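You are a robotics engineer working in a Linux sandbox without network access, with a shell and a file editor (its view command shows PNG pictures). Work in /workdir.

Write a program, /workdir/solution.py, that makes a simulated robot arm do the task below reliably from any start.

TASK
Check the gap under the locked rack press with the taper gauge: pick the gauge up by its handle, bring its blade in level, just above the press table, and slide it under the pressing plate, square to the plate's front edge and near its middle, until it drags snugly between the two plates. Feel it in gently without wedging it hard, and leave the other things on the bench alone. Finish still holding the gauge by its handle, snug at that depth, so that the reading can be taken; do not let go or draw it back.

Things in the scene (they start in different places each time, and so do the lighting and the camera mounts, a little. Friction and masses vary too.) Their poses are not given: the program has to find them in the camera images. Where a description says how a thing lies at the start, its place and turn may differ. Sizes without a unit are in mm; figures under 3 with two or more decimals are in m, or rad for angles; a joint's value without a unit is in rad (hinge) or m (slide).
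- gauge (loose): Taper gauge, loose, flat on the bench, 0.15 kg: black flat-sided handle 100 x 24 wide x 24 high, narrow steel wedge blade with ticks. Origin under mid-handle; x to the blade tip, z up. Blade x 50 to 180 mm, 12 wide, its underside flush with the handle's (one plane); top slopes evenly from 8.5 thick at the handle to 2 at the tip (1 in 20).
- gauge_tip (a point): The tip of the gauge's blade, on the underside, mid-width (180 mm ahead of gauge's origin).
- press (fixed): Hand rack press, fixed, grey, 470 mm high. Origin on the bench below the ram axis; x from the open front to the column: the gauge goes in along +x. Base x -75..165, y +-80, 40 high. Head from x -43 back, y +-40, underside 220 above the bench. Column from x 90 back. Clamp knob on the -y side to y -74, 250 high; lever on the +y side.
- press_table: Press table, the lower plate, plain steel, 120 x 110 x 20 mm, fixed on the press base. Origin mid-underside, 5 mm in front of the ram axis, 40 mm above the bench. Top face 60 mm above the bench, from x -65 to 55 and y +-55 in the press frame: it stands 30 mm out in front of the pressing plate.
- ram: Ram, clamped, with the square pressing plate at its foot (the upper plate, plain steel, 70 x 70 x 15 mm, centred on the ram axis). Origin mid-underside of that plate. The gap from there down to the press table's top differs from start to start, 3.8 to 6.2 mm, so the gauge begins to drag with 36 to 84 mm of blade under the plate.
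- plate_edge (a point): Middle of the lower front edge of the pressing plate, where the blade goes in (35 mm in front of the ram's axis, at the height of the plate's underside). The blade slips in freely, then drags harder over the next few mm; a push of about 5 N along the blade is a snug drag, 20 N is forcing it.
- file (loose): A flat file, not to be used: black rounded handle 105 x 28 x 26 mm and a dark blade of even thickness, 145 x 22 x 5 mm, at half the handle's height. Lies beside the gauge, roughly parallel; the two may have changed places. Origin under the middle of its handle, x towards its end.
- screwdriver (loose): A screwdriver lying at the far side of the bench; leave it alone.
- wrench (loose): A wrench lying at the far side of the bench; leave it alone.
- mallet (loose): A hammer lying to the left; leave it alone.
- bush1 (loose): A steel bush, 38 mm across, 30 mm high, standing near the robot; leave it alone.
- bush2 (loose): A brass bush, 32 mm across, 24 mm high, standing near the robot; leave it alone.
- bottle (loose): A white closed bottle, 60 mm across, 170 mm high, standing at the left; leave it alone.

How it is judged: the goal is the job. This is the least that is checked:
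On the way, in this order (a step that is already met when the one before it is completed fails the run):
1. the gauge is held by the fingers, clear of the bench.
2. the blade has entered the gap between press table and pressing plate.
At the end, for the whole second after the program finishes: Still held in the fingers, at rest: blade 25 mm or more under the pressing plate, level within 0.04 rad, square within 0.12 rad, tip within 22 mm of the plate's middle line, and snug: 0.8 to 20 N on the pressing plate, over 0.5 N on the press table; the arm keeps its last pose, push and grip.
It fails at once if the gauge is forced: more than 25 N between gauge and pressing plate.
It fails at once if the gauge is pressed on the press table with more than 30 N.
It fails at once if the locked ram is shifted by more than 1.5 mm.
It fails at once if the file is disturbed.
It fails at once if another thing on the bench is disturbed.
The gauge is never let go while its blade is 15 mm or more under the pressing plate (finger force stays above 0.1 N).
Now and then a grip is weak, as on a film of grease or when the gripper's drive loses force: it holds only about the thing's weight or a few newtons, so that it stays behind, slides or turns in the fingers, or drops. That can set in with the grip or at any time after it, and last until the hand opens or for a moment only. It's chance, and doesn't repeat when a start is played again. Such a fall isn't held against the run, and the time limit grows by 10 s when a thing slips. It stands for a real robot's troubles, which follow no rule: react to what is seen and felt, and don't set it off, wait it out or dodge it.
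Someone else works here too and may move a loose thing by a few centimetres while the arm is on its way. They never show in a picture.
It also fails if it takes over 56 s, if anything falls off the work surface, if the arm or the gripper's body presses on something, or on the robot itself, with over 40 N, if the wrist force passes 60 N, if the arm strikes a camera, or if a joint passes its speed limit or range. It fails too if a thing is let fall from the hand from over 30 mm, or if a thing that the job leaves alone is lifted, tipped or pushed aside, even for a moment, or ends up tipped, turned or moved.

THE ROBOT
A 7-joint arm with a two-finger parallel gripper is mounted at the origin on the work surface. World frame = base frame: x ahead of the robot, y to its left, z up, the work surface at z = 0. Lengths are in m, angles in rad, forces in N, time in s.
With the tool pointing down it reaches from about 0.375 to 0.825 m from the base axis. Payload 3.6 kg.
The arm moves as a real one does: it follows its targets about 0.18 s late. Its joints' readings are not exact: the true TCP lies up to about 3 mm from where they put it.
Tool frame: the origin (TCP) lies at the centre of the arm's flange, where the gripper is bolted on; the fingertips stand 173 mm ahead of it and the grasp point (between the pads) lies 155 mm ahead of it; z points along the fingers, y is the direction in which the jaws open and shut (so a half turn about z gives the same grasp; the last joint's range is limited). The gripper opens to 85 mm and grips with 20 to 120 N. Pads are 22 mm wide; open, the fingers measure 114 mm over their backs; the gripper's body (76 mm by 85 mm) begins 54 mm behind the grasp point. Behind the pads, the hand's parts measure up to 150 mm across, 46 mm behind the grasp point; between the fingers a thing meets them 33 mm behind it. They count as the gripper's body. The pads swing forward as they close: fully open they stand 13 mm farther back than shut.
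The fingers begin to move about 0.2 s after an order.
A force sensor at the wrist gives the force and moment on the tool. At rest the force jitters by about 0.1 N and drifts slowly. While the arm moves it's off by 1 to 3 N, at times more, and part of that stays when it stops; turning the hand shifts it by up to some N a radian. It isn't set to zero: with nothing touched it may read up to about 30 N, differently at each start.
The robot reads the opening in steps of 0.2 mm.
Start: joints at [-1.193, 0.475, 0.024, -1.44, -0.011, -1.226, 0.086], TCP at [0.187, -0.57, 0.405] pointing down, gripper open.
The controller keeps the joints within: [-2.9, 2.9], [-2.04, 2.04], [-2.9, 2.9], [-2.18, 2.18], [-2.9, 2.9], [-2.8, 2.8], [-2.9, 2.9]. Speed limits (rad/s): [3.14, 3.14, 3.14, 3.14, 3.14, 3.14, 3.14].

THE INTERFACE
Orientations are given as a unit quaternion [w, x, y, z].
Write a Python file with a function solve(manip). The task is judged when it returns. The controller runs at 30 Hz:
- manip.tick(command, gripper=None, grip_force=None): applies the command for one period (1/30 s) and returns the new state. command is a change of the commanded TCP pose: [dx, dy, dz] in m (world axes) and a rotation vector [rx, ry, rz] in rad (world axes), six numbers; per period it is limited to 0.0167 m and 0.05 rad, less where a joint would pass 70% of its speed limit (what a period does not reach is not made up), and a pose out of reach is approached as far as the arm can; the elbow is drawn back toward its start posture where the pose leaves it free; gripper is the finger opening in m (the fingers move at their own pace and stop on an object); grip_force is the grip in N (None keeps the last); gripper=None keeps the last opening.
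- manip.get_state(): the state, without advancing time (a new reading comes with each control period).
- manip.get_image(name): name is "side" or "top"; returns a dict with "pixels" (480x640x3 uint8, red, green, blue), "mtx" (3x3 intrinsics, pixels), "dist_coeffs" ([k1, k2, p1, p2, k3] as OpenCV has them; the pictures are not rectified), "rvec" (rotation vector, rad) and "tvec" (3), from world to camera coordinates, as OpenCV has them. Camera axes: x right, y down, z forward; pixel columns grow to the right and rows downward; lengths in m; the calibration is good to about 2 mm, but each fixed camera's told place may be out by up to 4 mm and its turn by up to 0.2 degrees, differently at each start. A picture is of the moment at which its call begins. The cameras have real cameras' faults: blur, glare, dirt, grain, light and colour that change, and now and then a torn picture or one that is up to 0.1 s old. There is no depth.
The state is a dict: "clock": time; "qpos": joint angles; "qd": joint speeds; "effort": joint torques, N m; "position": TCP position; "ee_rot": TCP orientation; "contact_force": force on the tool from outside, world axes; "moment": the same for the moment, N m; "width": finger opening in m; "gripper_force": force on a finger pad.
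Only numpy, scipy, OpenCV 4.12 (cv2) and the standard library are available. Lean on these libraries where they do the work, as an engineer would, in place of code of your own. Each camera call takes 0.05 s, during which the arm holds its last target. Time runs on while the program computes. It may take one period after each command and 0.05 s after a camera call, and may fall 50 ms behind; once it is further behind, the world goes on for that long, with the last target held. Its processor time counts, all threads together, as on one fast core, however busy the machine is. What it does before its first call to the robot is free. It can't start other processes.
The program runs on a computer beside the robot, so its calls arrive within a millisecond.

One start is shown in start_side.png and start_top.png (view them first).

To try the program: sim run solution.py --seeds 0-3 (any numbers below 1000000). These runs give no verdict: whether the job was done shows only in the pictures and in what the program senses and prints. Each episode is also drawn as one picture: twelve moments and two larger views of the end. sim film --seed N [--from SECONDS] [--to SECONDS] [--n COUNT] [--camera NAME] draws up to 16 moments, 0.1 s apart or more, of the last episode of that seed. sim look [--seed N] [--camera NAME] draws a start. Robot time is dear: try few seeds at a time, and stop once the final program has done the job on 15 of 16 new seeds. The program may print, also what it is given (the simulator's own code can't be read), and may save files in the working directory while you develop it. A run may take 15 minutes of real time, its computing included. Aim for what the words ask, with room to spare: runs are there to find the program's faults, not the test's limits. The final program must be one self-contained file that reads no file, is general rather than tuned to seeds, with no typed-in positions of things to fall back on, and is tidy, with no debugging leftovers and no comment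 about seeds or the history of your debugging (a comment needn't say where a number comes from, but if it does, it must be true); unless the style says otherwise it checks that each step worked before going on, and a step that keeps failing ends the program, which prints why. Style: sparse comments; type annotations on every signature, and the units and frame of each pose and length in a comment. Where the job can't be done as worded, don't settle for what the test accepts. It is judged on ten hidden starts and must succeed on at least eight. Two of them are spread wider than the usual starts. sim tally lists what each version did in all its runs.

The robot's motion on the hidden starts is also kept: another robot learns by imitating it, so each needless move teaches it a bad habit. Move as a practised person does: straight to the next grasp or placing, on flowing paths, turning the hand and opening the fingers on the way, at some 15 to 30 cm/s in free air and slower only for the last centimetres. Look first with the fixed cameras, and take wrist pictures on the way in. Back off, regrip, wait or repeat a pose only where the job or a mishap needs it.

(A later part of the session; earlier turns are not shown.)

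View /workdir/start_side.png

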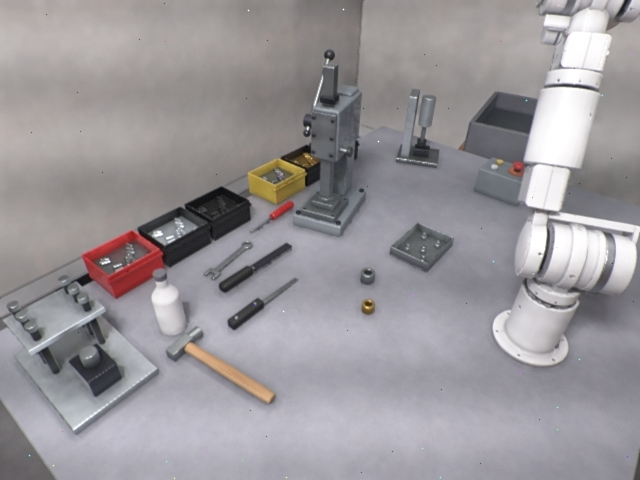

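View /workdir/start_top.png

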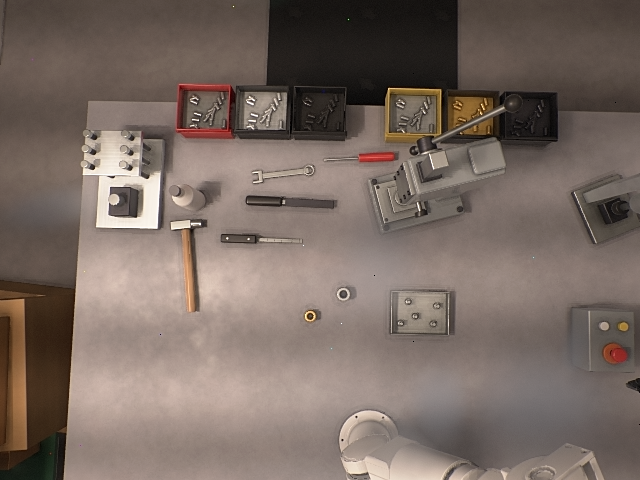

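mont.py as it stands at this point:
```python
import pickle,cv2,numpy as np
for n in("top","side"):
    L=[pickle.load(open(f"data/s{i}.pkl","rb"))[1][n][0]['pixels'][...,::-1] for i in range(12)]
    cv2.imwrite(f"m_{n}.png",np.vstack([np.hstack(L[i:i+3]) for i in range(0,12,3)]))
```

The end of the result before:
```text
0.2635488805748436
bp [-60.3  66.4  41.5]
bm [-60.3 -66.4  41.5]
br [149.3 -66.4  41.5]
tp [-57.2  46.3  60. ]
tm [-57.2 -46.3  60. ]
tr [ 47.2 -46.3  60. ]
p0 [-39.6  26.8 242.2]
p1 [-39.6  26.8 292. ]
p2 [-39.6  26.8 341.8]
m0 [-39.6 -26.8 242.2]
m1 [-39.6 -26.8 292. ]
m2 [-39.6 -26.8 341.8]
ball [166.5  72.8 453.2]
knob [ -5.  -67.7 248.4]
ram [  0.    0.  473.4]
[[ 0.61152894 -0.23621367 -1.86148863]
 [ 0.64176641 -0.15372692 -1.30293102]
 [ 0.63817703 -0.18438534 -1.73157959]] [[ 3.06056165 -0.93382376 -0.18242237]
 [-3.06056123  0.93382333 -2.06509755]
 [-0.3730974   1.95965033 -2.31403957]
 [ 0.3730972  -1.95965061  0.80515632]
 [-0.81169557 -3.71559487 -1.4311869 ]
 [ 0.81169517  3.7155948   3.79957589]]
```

```bash
cd /workdir; cat > vision.py <<'E'
"""Feel a taper gauge into the gap under a locked rack press.

Units are m, rad, s and N, and vectors are in the world frame, unless a comment says otherwise.
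A "flat pose" is (x [m], y [m], yaw [rad]) of a thing's frame on the bench, in the world frame.
"""
from __future__ import annotations

from collections import deque
from collections.abc import Callable, Sequence
from functools import partial
from itertools import product
from typing import Any

import cv2
import numpy as np
from scipy.interpolate import BSpline
from scipy.spatial.transform import Rotation

Array = np.ndarray
UP = np.array([0.0, 0.0, 1.0])
CAMERAS = ("top", "side")

# Gauge, in its own frame [m].
HANDLE_HALF_LENGTH, HANDLE_WIDTH, HANDLE_HEIGHT = 0.050, 0.024, 0.024
TIP_X, BLADE_WIDTH, RIVET_X = 0.180, 0.012, 0.030

# Press, in its own frame [m]. The marks are its dark bolt heads and knobs: x, y, z, radius.
TABLE_Z, TABLE_FRONT_X, PLATE_FRONT_X = 0.060, -0.065, -0.035
PRESS_MARKS = np.array(
    [(x, y, 0.0415, 0.007) for x, y in ((-0.061, 0.066), (-0.061, -0.066), (0.149, -0.066))]
    + [(x, y, TABLE_Z, 0.005) for x, y in ((-0.057, 0.046), (-0.057, -0.046), (0.047, -0.046))]
    + [(-0.040, y, z, 0.005) for y in (-0.027, 0.027) for z in (0.242, 0.292, 0.342)]
    + [(-0.005, -0.068, 0.249, 0.014), (0.166, 0.073, 0.453, 0.016)]
)

SEARCH_AREA = (0.20, 0.90, -0.60, 0.65)  # x from, x to, y from, y to [m, world]


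class StepFailed(Exception):
    """A step cannot be completed; the message says why."""


# ---------------------------------------------------------------- vision

class View:
    """An undistorted log-brightness picture (the median of some shots) with its camera."""

    def __init__(self, shots: Sequence[dict]) -> None:
        shot = shots[0]
        mtx = np.asarray(shot["mtx"], float)
        rot = cv2.Rodrigues(np.asarray(shot["rvec"], float))[0]
        tvec = np.ravel(shot["tvec"])
        greys = [cv2.cvtColor(np.asarray(s["pixels"]), cv2.COLOR_RGB2GRAY) for s in shots]
        grey = np.float32(greys[0] if len(greys) == 1 else np.median(greys, axis=0))
        maps = cv2.initUndistortRectifyMap(
            mtx, np.asarray(shot["dist_coeffs"], float), None, mtx, grey.shape[::-1], cv2.CV_32FC1)
        self.image = cv2.remap(np.log(grey + 15), *maps, cv2.INTER_CUBIC, borderMode=cv2.BORDER_REPLICATE)
        self.smooth = cv2.GaussianBlur(self.image, (0, 0), 0.6)
        self.matrix = np.float32(mtx @ np.column_stack([rot, tvec]))
        self.eye = -rot.T @ tvec  # [m, world]

    def sample(self, image: Array, points: Array) -> Array:
        """Values of `image` at an (a, b, 3) array of points [m, world]."""
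        pixels = cv2.perspectiveTransform(np.float32(points), self.matrix)
        return cv2.remap(image, pixels, None, cv2.INTER_LINEAR, borderMode=cv2.BORDER_REPLICATE)

    def plan(self, image: Array, cells: Array, height: float, size: tuple[int, int]) -> Array:
        """`image` laid on the plane z = height [m]; `cells` (2x3) maps a cell to world x, y [m]."""
        homography = self.matrix @ np.vstack([cells, [0, 0, height], [0, 0, 1]])
        return cv2.warpPerspective(image, homography, size, borderMode=cv2.BORDER_REPLICATE,
                                   flags=cv2.INTER_LINEAR | cv2.WARP_INVERSE_MAP)

    def dark_spots(self, sigma: float) -> Array:
        """How much each pixel looks like a dark spot of scale `sigma` [pixels], from 0 to 1."""
        blurred = cv2.GaussianBlur(self.image, (0, 0), sigma)
        xx, yy, xy = (cv2.Sobel(blurred, cv2.CV_32F, i, j, scale=sigma**2 / 4)
                      for i, j in ((2, 0), (0, 2), (1, 1)))
        curvature = np.maximum((xx + yy) / 2 - cv2.magnitude((xx - yy) / 2, xy), 0)
        return curvature / (curvature + 0.04)


def placed(poses: Array, points: Array) -> Array:
    """Points (m, 3) [m, thing's frame] for each of n flat poses, as (n, m, 3) [m, world]."""
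    x, y, yaw = poses.T[:, :, None]
    px, py, pz = points.T
    cos, sin = np.cos(yaw), np.sin(yaw)
    return np.stack([x + cos * px - sin * py, y + sin * px + cos * py, pz + 0 * x], axis=-1)


def climb(score: Callable[[Array], Array], start: Array, step: Sequence[float]) -> tuple[Array, float]:
    """Maximise a vectorised score on ever finer grids; `step` has the units of `start`."""
    offsets = np.array(list(product(range(-2, 3), repeat=len(start)))) * step
    for shrink in (1.0, 0.5, 0.2):
        trials = start + shrink * offsets
        scores = score(trials)
        start = trials[scores.argmax()]
    return start, float(scores.max())


def distinct(candidates: list[tuple[float, Array]], count: int) -> list[Array]:
    """The best-scoring flat poses that lie apart from each other."""
    kept: list[Array] = []
    for _, pose in sorted(candidates, key=lambda c: -c[0]):
        if len(kept) < count and all(np.hypot(*(pose - k)[:2]) > 0.02 for k in kept):
            kept.append(pose)
    return kept


def press_score(view: View, spots: Sequence[Array], poses: Array) -> Array:
    """Fit, 0 to 1, of flat poses of the press; `spots` holds the small and the large spot map."""
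    points = placed(poses, PRESS_MARKS[:, :3])
    small, large = (view.sample(image, points) for image in spots)
    return np.where(PRESS_MARKS[:, 3] > 0.01, large, small).mean(axis=1)


def find_press(views: Sequence[View]) -> tuple[Array, float]:
    """Flat pose of the press and its fit: its marks vote, then each view refines the winners."""
    cell, margin = 0.005, 40  # [m], [cells]
    x0, x1, y0, y1 = SEARCH_AREA
    cols, rows = int((x1 - x0) / cell), int((y1 - y0) / cell)
    cells = np.array([[cell, 0, x0 - margin * cell], [0, cell, y0 - margin * cell]])
    spots = [(view.dark_spots(1.3), view.dark_spots(3.5)) for view in views]
    layers = [sum(view.plan(cv2.dilate(maps[int(radius > 0.01)], None), cells, z,
                            (cols + 2 * margin, rows + 2 * margin)) for view, maps in zip(views, spots))
              for _, _, z, radius in PRESS_MARKS]
    candidates = []
    for yaw in np.arange(-np.pi, np.pi, 0.05):
        shifts = np.rint(placed(np.array([[0, 0, yaw]]), PRESS_MARKS[:, :3])[0] / cell).astype(int) + margin
        votes = sum(layer[r:r + rows, c:c + cols] for layer, (c, r, _) in zip(layers, shifts))
        _, best, _, (col, row) = cv2.minMaxLoc(votes)
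        candidates.append((best, np.array([x0 + col * cell, y0 + row * cell, yaw])))
    results = []
    for start in distinct(candidates, 4):
        poses, fits = zip(*(climb(partial(press_score, view, maps), start, (0.003, 0.003, 0.02))
                            for view, maps in zip(views, spots)))
        results.append((np.average(poses, axis=0, weights=np.square(fits) + 1e-6), float(np.mean(fits))))
        DBG.append((np.round(fits,2),np.round((poses[0]-poses[1])*1e3)))
    return max(results, key=lambda r: r[1])
DBG=[]

def gauge_probes(eye: Array) -> Array:
    """Pairs of points across the gauge's features as seen from `eye`, all [m, gauge frame].

    The shape is (feature, pair, brighter or darker, 3). The features are the handle's two sides
    and two ends, the two rivets, and the blade's two sides and tip.
    """
    t = np.linspace(-1, 1, 8)
    reach, half = 0.0028, HANDLE_WIDTH / 2

    def edge(x: Any, y: Any, top: Any, normal: tuple[int, int, int]) -> Array:
        """The outline runs along the foot of a face that is in sight, else along its top."""
        line = np.column_stack(np.broadcast_arrays(x, y, top * (eye @ normal < 0)))
        return np.stack([line + reach * np.array(normal), line - reach * np.array(normal)], axis=1)

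    ring = 0.0075 * np.column_stack([np.cos(t * np.pi * 7 / 8), np.sin(t * np.pi * 7 / 8), 0 * t])
    blade_x = 0.120 + 0.054 * t
    return np.array(
        [edge(0.043 * t, s * half, HANDLE_HEIGHT, (0, s, 0)) for s in (-1, 1)]
        + [edge(s * HANDLE_HALF_LENGTH, 0.008 * t, HANDLE_HEIGHT, (s, 0, 0)) for s in (-1, 1)]
        + [np.stack([0 * ring, ring], axis=1) + (s * RIVET_X, 0, HANDLE_HEIGHT) for s in (-1, 1)]
        + [edge(blade_x, s * BLADE_WIDTH / 2, 0.002 + (TIP_X - blade_x) / 20, (0, s, 0)) for s in (-1, 1)]
        + [edge(TIP_X, 0.004 * t, 0.002, (1, 0, 0))])


def gauge_features(view: View, points: Array) -> Array:
    """Strength, at most 1, of each feature for n sets of gauge probes (n, m, 3) [m, world]."""
    values = view.sample(view.smooth, points).reshape(len(points), 9, -1, 2)
    contrast = values[..., 0] - values[..., 1]
    handle = np.tanh(contrast[:, :4] / 0.5).mean(axis=2)
    rivets = np.tanh(np.maximum(contrast[:, 4:6].min(axis=2), 0) / 0.3)
    blade = np.abs(np.tanh(contrast[:, 6:] / 0.25).mean(axis=2))  # steel may look light or dark
    return np.hstack([handle, rivets, blade])


FEATURE_WEIGHTS = np.array([3, 3, 2, 2, 3, 3, 2, 2, 1]) / 21


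def fit_gauge(view: View, start: Array) -> tuple[Array, float]:
    """Flat pose of the gauge near the flat pose `start`, and its fit (at most 1)."""
    eye = Rotation.from_euler("z", -start[2]).apply(view.eye - (*start[:2], 0))
    probes = gauge_probes(eye).reshape(-1, 3)
    return climb(lambda poses: gauge_features(view, placed(poses, probes)) @ FEATURE_WEIGHTS,
                 start, (0.003, 0.003, 0.04))


def dark_bars(view: View, centre: Array, radius: float, count: int) -> list[Array]:
    """Flat poses of handle-sized dark bars within `radius` [m] of `centre` (x, y) [m, world]."""
    cell = 0.004  # [m]
    half = int(radius / cell) + 20
    inside = cv2.circle(np.zeros((2 * half, 2 * half), np.uint8), (half, half), half - 20, 1, -1)
    candidates = []
    for yaw in np.arange(0, np.pi, np.pi / 24):
        axes = cell * Rotation.from_euler("z", yaw).as_matrix()[:2, :2]
        cells = np.column_stack([axes, centre - axes @ (half, half)])
        plan = view.plan(view.smooth, cells, HANDLE_HEIGHT / 2, inside.shape)
        sides, ends = cv2.blur(plan, (23, 1)), cv2.blur(plan, (5, 5))
        bar = cv2.blur(plan, (23, 5))
        beside = np.minimum(np.roll(sides, 6, 0), np.roll(sides, -6, 0)) - bar
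        beyond = np.minimum(np.roll(ends, 17, 1), np.roll(ends, -17, 1)) - bar
        contrast = np.minimum(beside, beyond) + 0.3 * (beside + beyond)
        mask = inside.copy()
        for _ in range(count):
            _, best, _, where = cv2.minMaxLoc(contrast, mask)
            cv2.circle(mask, where, 10, 0, -1)
            candidates.append((best, np.append(cells @ (*where, 1), yaw)))
    return distinct(candidates, count)


def find_gauge(views: Sequence[View], centre: Array, radius: float, count: int) -> tuple[Array, float]:
    """Flat pose and fit of the gauge within `radius` [m] of `centre` (x, y) [m, world]."""
    results = []
    for view in views:
        for bar in dark_bars(view, centre, radius, count):
            start, _ = max((fit_gauge(view, bar - (0, 0, flip)) for flip in (0, np.pi)), key=lambda r: r[1])
            poses, fits = zip(*(fit_gauge(other, start) for other in views))
            results.append((np.average(poses, axis=0, weights=np.power(fits, 4) + 1e-9), float(np.mean(fits))))
            DBG.append((np.round(fits,2),np.round((poses[0]-poses[-1])*1e3),results[-1][0]))
    return max(results, key=lambda r: r[1])
E
cat > tv.py <<'E'
import pickle,time,sys,glob,z
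from vision import *
import vision
cv2.setNumThreads(1)
T=[]
for i in range(14):
    ims=pickle.load(open(f"data/s{i}.pkl","rb"))[1]
    t=time.process_time();V=[View(ims[n][:int(sys.argv[1])]) for n in CAMERAS];t1=time.process_time()
    DBG.clear();p,s=find_press(V);t2=time.process_time()
    D=sorted(DBG,key=lambda d:-d[0].sum());print(i,'press',p.round(3),*D[0],'2nd',D[1][0],end=' | ')
    DBG.clear();g,s=find_gauge(V,np.array([.55,.1]),.5,5);t3=time.process_time()
    D=sorted(DBG,key=lambda d:-d[0].sum());print(g.round(3),*D[0][:2],'2nd',np.max([d[0] for d in D if np.hypot(*(d[2]-g)[:2])>.02],0),np.round([t1-t,t2-t1,t3-t2],2))
    d=ims['top'][0];im=cv2.resize(d['pixels'],None,fx=2,fy=2)
    for P in (placed(p[None],PRESS_MARKS[:,:3])[0],placed(g[None],np.array([[-.05,0,.024],[.05,0,.024],[.18,0,0]]))[0]):
        for u in z.proj(d,P): cv2.circle(im,tuple(np.int32(u*2+1)),2,(0,255,0),-1)
    T.append(im[280:600,380:1060])
cv2.imwrite('a.png',np.vstack([np.hstack(T[i:i+2]) for i in range(0,14,2)])[...,::-1])
E
python3 tv.py 1; python3 tv.py 3
```

View /workdir/a.png

```text
0 press [ 0.61  -0.234 -1.867] [0.63 0.65] [10. -6. 18.] 2nd [0.36 0.32] | [ 0.465  0.312 -1.575] [0.67 0.71] [ 8. -0.  8.] 2nd [0.4  0.39] [0.01 0.05 0.1 ]
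1 press [ 0.642 -0.155 -1.298] [0.45 0.58] [ 1.  4. 14.] 2nd [0.31 0.29] | [ 0.666  0.217 -1.506] [0.71 0.39] [ 2.  6. -8.] 2nd [0.38 0.35] [0.01 0.05 0.09]
2 press [ 0.605 -0.146 -1.801] [0.66 0.54] [-1. -5. 32.] 2nd [0.35 0.3 ] | [ 0.592  0.183 -2.081] [0.77 0.48] [ 0. -5. 12.] 2nd [0.52 0.39] [0.01 0.05 0.09]
3 press [ 0.533 -0.23  -1.534] [0.63 0.59] [-4.  4. 18.] 2nd [0.36 0.36] | [ 0.511  0.319 -1.212] [0.71 0.71] [ 1. -3. 12.] 2nd [0.48 0.35] [0.01 0.04 0.1 ]
4 press [ 0.571 -0.196 -1.807] [0.68 0.74] [-2. -7. 24.] 2nd [0.35 0.41] | [ 0.56   0.226 -1.584] [0.78 0.65] [  1.  -4. -20.] 2nd [0.33 0.32] [0.01 0.05 0.09]
5 press [ 0.666 -0.093 -1.707] [0.65 0.58] [ -1.  -1. -10.] 2nd [0.32 0.27] | [ 0.572  0.207 -2.071] [0.61 0.64] [  1.  -1. -32.] 2nd [0.38 0.3 ] [0.01 0.05 0.09]
6 press [ 0.561 -0.254 -1.633] [0.71 0.62] [-3.  3. -2.] 2nd [0.35 0.36] | [ 0.501  0.189 -1.372] [0.78 0.72] [-3. -2.  0.] 2nd [0.37 0.38] [0.01 0.04 0.09]
7 press [ 0.638 -0.188 -1.74 ] [0.72 0.63] [-4. -2.  2.] 2nd [0.39 0.37] | [ 0.613  0.349 -1.222] [0.81 0.56] [-4. -4. 28.] 2nd [0.46 0.33] [0.01 0.05 0.1 ]
8 press [ 0.545 -0.082 -1.389] [0.73 0.71] [ 2.  5. 28.] 2nd [0.37 0.39] | [ 0.545  0.391 -1.869] [0.79 0.57] [ 4.  3. 28.] 2nd [0.46 0.35] [0.01 0.05 0.09]
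9 press [ 0.664 -0.173 -1.397] [0.6  0.56] [  9. -14.   8.] 2nd [0.19 0.33] | [ 0.689  0.183 -1.737] [0.71 0.43] [ 10. -10.  -8.] 2nd [0.41 0.38] [0.01 0.05 0.09]
10 press [ 0.638 -0.233 -1.772] [0.54 0.51] [  6. -11.  52.] 2nd [0.32 0.28] | [ 0.462  0.311 -1.648] [0.7  0.64] [  5.  -6. -20.] 2nd [0.5 0.3] [0.01 0.04 0.09]
11 press [ 0.59  -0.161 -1.84 ] [0.57 0.64] [-9.  3. 22.] 2nd [0.32 0.32] | [ 0.453  0.241 -1.104] [0.6  0.55] [-8.  0. 20.] 2nd [0.31 0.32] [0.01 0.05 0.1 ]
12 press [ 0.65  -0.135 -1.777] [0.69 0.6 ] [ -7.   1. -24.] 2nd [0.39 0.36] | [ 0.591  0.173 -1.31 ] [0.83 0.63] [ -1.  -2. -12.] 2nd [0.47 0.48] [0.01 0.05 0.09]
13 press [ 0.658 -0.078 -1.713] [0.64 0.58] [ 3.  0. 16.] 2nd [0.34 0.31] | [ 0.492  0.344 -1.29 ] [0.75 0.68] [ 6.  0. 20.] 2nd [0.46 0.36] [0.01 0.04 0.09]
0 press [ 0.61  -0.234 -1.867] [0.63 0.65] [10. -6. 18.] 2nd [0.36 0.32] | [ 0.465  0.312 -1.575] [0.67 0.71] [ 8. -0.  8.] 2nd [0.4  0.39] [0.03 0.05 0.1 ]
1 press [ 0.643 -0.154 -1.294] [0.45 0.58] [ 1.  5. 26.] 2nd [0.31 0.29] | [ 0.666  0.217 -1.506] [0.71 0.4 ] [ 2.  6. -8.] 2nd [0.39 0.35] [0.02 0.05 0.09]
2 press [ 0.606 -0.146 -1.798] [0.67 0.55] [-0. -5. 36.] 2nd [0.35 0.3 ] | [ 0.592  0.183 -2.081] [0.76 0.48] [ 0. -5. 12.] 2nd [0.48 0.39] [0.02 0.04 0.09]
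3 press [ 0.533 -0.23  -1.534] [0.63 0.59] [-4.  4. 18.] 2nd [0.32 0.36] | [ 0.511  0.319 -1.212] [0.71 0.71] [ 1. -3. 12.] 2nd [0.48 0.34] [0.03 0.05 0.1 ]
4 press [ 0.571 -0.196 -1.806] [0.68 0.73] [-1. -7. 24.] 2nd [0.35 0.41] | [ 0.56   0.226 -1.581] [0.78 0.65] [  2.  -4. -20.] 2nd [0.49 0.33] [0.02 0.04 0.1 ]
5 press [ 0.666 -0.093 -1.703] [0.65 0.58] [ -1.   0. -20.] 2nd [0.32 0.28] | [ 0.572  0.207 -2.073] [0.61 0.64] [  0.  -2. -20.] 2nd [0.38 0.3 ] [0.02 0.04 0.09]
6 press [ 0.56  -0.254 -1.638] [0.7  0.62] [-3.  3. 10.] 2nd [0.36 0.36] | [ 0.501  0.189 -1.372] [0.78 0.72] [-3. -2.  0.] 2nd [0.37 0.37] [0.02 0.05 0.1 ]
7 press [ 0.638 -0.187 -1.735] [0.71 0.64] [-4. -2. 12.] 2nd [0.38 0.37] | [ 0.612  0.348 -1.215] [0.81 0.55] [-3. -4. 28.] 2nd [0.46 0.33] [0.02 0.05 0.1 ]
8 press [ 0.545 -0.082 -1.391] [0.73 0.71] [ 2.  5. 32.] 2nd [0.36 0.35] | [ 0.545  0.391 -1.869] [0.8  0.57] [ 4.  2. 20.] 2nd [0.45 0.35] [0.02 0.05 0.09]
9 press [ 0.665 -0.173 -1.397] [0.62 0.56] [  9. -14.   8.] 2nd [0.19 0.33] | [ 0.689  0.183 -1.737] [0.69 0.43] [ 10. -10.  -8.] 2nd [0.38 0.38] [0.02 0.05 0.09]
10 press [ 0.638 -0.233 -1.772] [0.54 0.51] [  6. -11.  52.] 2nd [0.32 0.28] | [ 0.462  0.311 -1.647] [0.7  0.65] [  5.  -7. -12.] 2nd [0.51 0.33] [0.02 0.05 0.11]
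11 press [ 0.591 -0.161 -1.843] [0.57 0.64] [-9.  3. 16.] 2nd [0.32 0.32] | [ 0.453  0.241 -1.103] [0.63 0.55] [-8.  0. 20.] 2nd [0.31 0.32] [0.02 0.05 0.09]
12 press [ 0.65  -0.135 -1.782] [0.69 0.6 ] [ -7.   1. -12.] 2nd [0.39 0.36] | [ 0.591  0.173 -1.31 ] [0.83 0.62] [ -1.  -2. -12.] 2nd [0.46 0.49] [0.02 0.04 0.1 ]
13 press [ 0.658 -0.078 -1.712] [0.63 0.58] [ 3.  0. 10.] 2nd [0.33 0.31] | [ 0.492  0.344 -1.289] [0.75 0.68] [ 6.  0. 16.] 2nd [0.45 0.36] [0.03 0.05 0.1 ]
```

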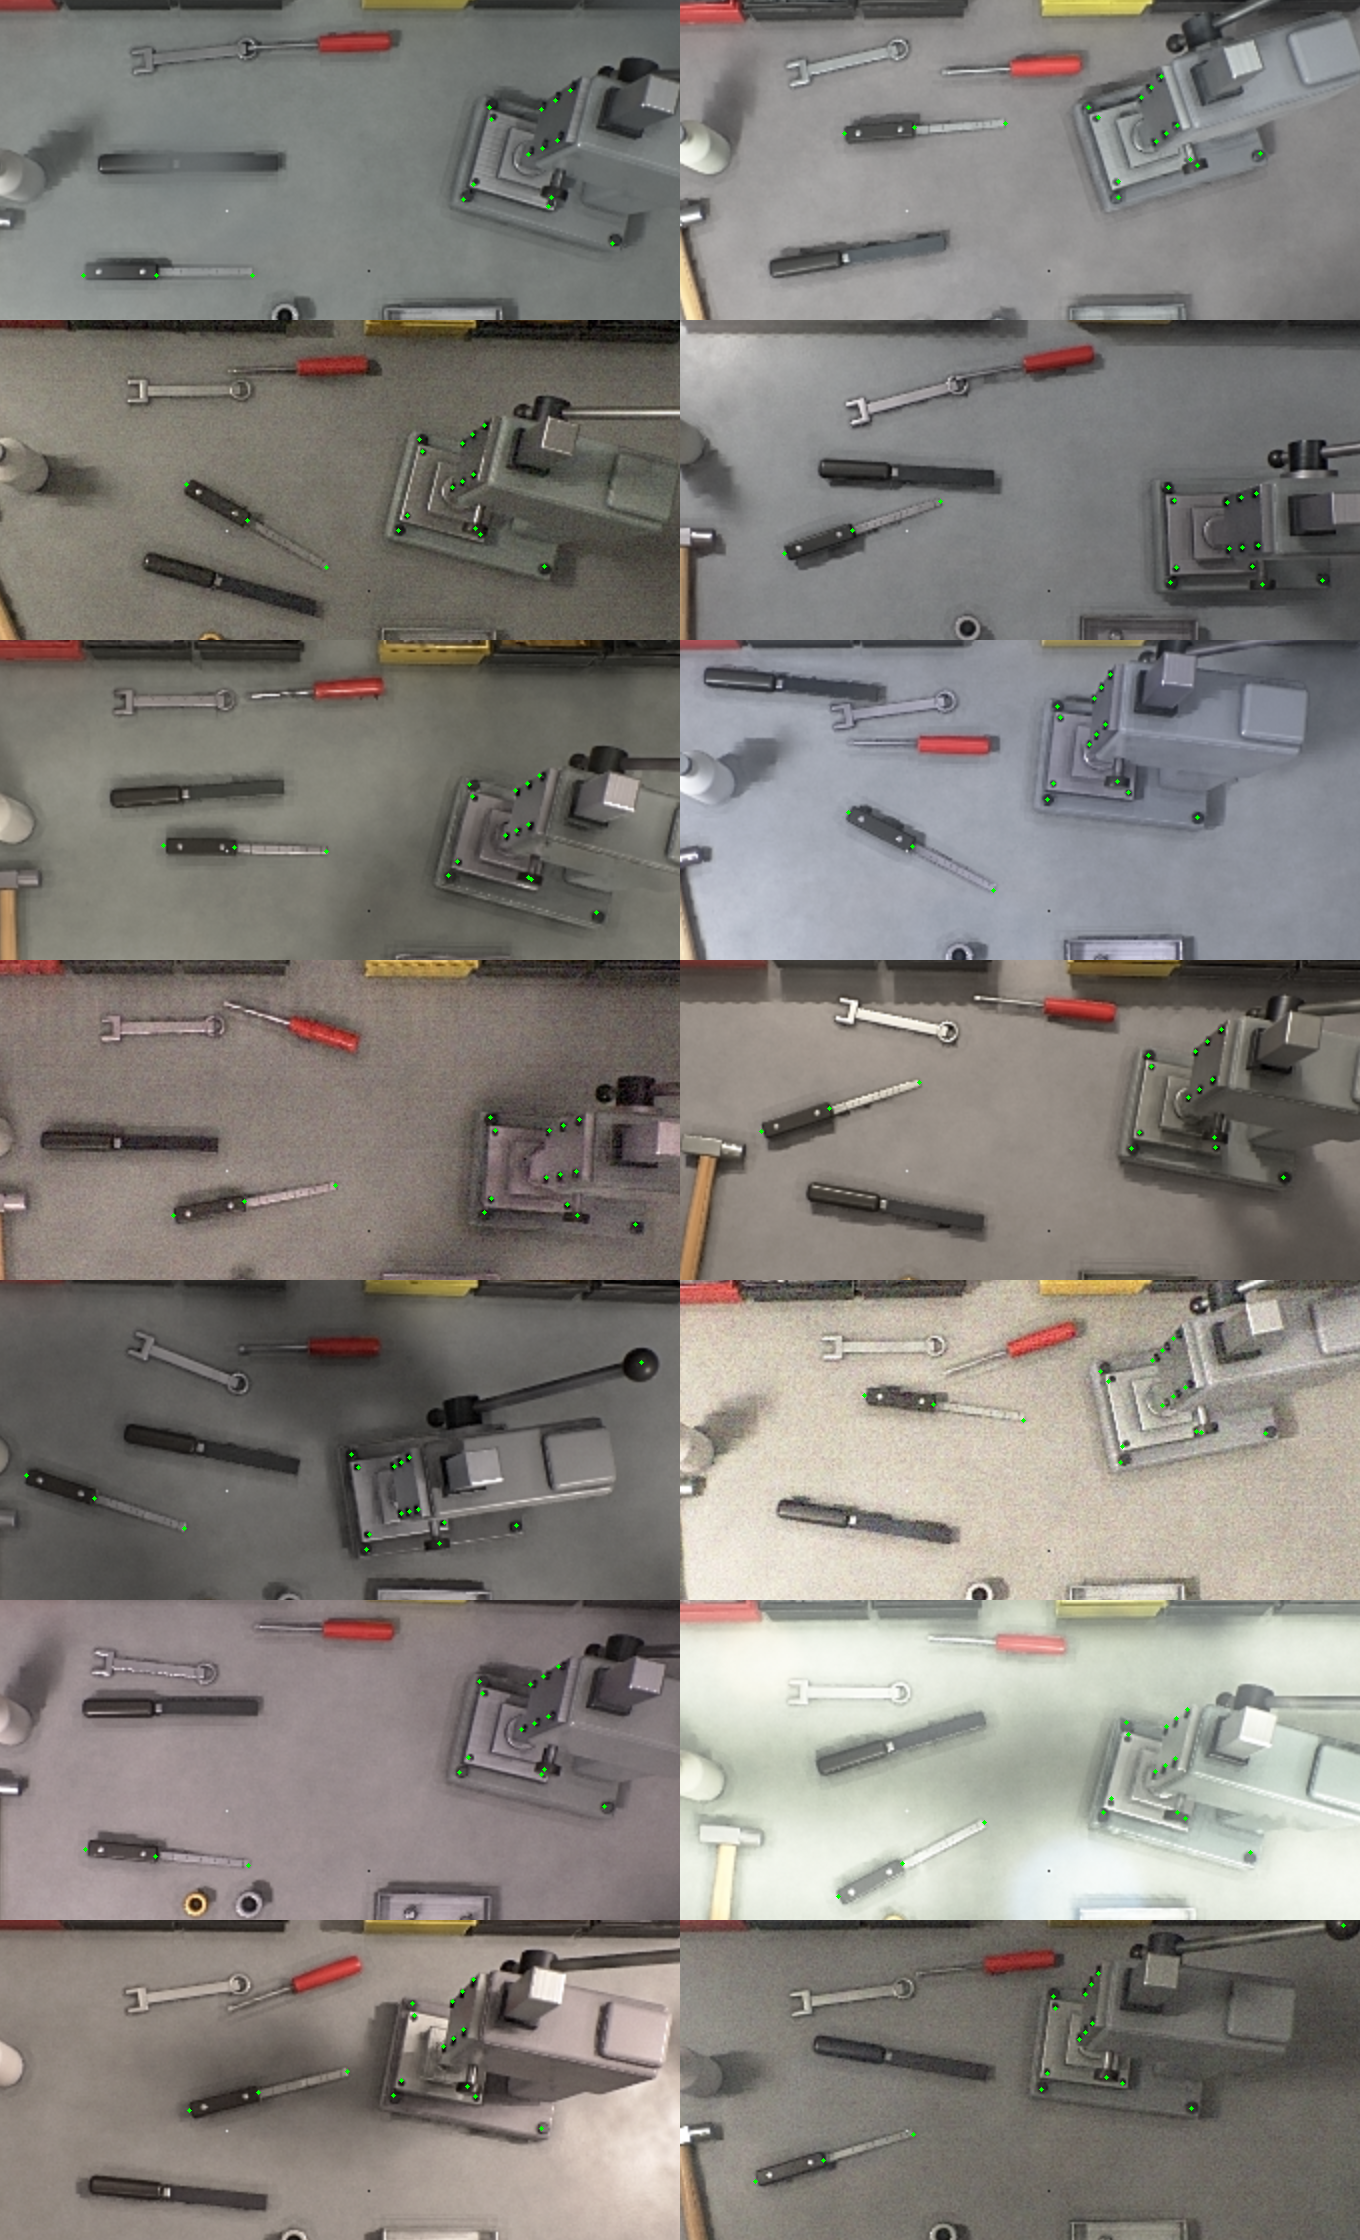

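```bash
cd /workdir; cat > logtail.py <<'E'

_solve = solve
class _Proxy:
    def __init__(s, m): s.m=m; s.log=[]; s.ims=[]; s.cmd=np.zeros(6); s.st=None
    def tick(s, c, gripper=None, grip_force=None):
        st=s.m.tick(c, gripper, grip_force); s.cmd=s.cmd+np.asarray(c)
        import sys
        f=sys._getframe(); names=[]
        while f: names.append(f.f_code.co_name); f=f.f_back
        s.log.append(dict(st,cmd=s.cmd.copy(),fn='/'.join(names[2:names.index('solve')][::-1]))); return st
    def get_state(s): return s.m.get_state()
    def get_image(s, n):
        st=s.m.get_state(); im=s.m.get_image(n); s.ims.append((n,st,im)); return im
def solve(manip):
    import pickle,time,traceback
    p=_Proxy(manip)
    try: _solve(p)
    except Exception: traceback.print_exc(); print(traceback.format_exc())
    finally:
        fn=f"data/r_{int(abs(p.ims[0][2]['tvec'][0])*1e9)%1000000}.pkl"; pickle.dump((p.log,p.ims),open(fn,'wb')); print(fn)
E
cat > exp.py <<'E'
class Arm:
    def __init__(s,m):
        s.m=m; s.state=m.get_state(); s.pos=np.array(s.state['position']); s.rot=Rotation.from_quat(s.state['ee_rot'],scalar_first=True)
        x=s.rot.apply([1,0,0]); s.yaw=np.arctan2(x[1],x[0])
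    def step(s,pos,yaw=None,g=None,f=None):
        if yaw is not None: s.yaw=yaw
        rot=Rotation.from_euler('xz',[np.pi,s.yaw])
        s.state=s.m.tick(np.r_[pos-s.pos,(rot*s.rot.inv()).as_rotvec()],g,f); s.pos=np.array(pos); s.rot=rot
    def go(s,pts,yaw,v=.28,g=None,looks=()):
        C=np.array([s.pos,*pts]);k=min(3,len(C)-1)
        P=BSpline(np.r_[[0]*k,np.linspace(0,1,len(C)-k+1),[1]*k],C,k)(np.linspace(0,1,300))
        S=np.r_[0,np.cumsum(np.linalg.norm(np.diff(P,axis=0),axis=1))];d=0;u=0;y0=s.yaw;looks=list(looks)
        while d<S[-1]:
            u=min(u+.6/30,v,np.sqrt(2*.3*(S[-1]-d))+.002);d=min(S[-1],d+u/30);b=min(1,d/S[-1]/.85)
            s.step(np.array([np.interp(d,S,p) for p in P.T]),y0+(yaw-y0)*b*b*(3-2*b),g)
            if looks and S[-1]-d<looks[0]: looks.pop(0); s.m.get_image('side')
    def wait(s,n,g=None,f=None):
        F=[]
        for i in range(n): s.step(s.pos,None,g,f); F.append(np.r_[s.state['contact_force'],s.state['moment']])
        return np.mean(F[-5:],0)
    def w(s): return np.r_[s.state['contact_force'],s.state['moment']]
def solve(m):
    both=lambda:[View([m.get_image(n)]) for n in CAMERAS]
    V=both();p,_=find_press(V);g,_=find_gauge(V,np.array([.55,.1]),.5,5);print(p,g)
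    a=Arm(m);G=np.r_[g[:2],.177]
    a.go([[.42,-.2,.42],G+UP*.17,G],g[2],g=.052,looks=[.25,.1,.03])
    a.wait(8);a.wait(25,0,60);both()
    ax=np.array([np.cos(p[2]),np.sin(p[2]),0]);ay=np.cross(UP,ax)
    E=np.r_[p[:2],.177+.06+.007]+ax*(-.05-.18)
    a.go([G+UP*.1,E-ax*.05+UP*.03,E],p[2],looks=[.15]);a.wait(10);both()
    w0=a.wait(20)
    for i in range(100):
        a.step(a.pos-UP*.004/30)
        if (a.w()-w0)[2]>2.0 or (a.w()-w0)[3:]@ay<-.25:break
    a.wait(15)
    for i in range(60):
        a.step(a.pos+UP*.0015/30)
        if (a.w()-w0)[3:]@ay>-.1:break
    a.wait(15)
    for i in range(260):
        a.step(a.pos+ax*.012/30)
        if (a.w()-w0)[:3]@ax<-3.5:break
    a.wait(30);both()
E
cat > run.sh <<'E'
#!/bin/bash
# usage: run.sh program seeds
sim run $1 --seeds $2 > log; grep -v data/r_ log
awk '/^seed/{s=$2; sub(":","",s)} /data\/r_/{print "mv "$1" data/run"s".pkl"}' log | sh
E
chmod +x run.sh; cat vision.py exp.py logtail.py > dev.py; ./run.sh dev.py 0; python3 -c "import matplotlib"
```

```text
seed 0: ran (24.22 s, 0.12 s of it while the program computed)
  peaks (forces smoothed over 0.04 s; joint_speed as a share of its limit): {'wrist_N': 6.81, 'joint_speed': 0.28}
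  printed:
    [ 0.60954057 -0.23430036 -1.86689159] [ 0.46484293  0.31186632 -1.57523164]
seed 0 drawn, picture: /workdir/pics/film_15_0.png
1 run
Traceback (most recent call last):
  File "<string>", line 1, in <module>
    import matplotlib
ModuleNotFoundError: No module named 'matplotlib'
```

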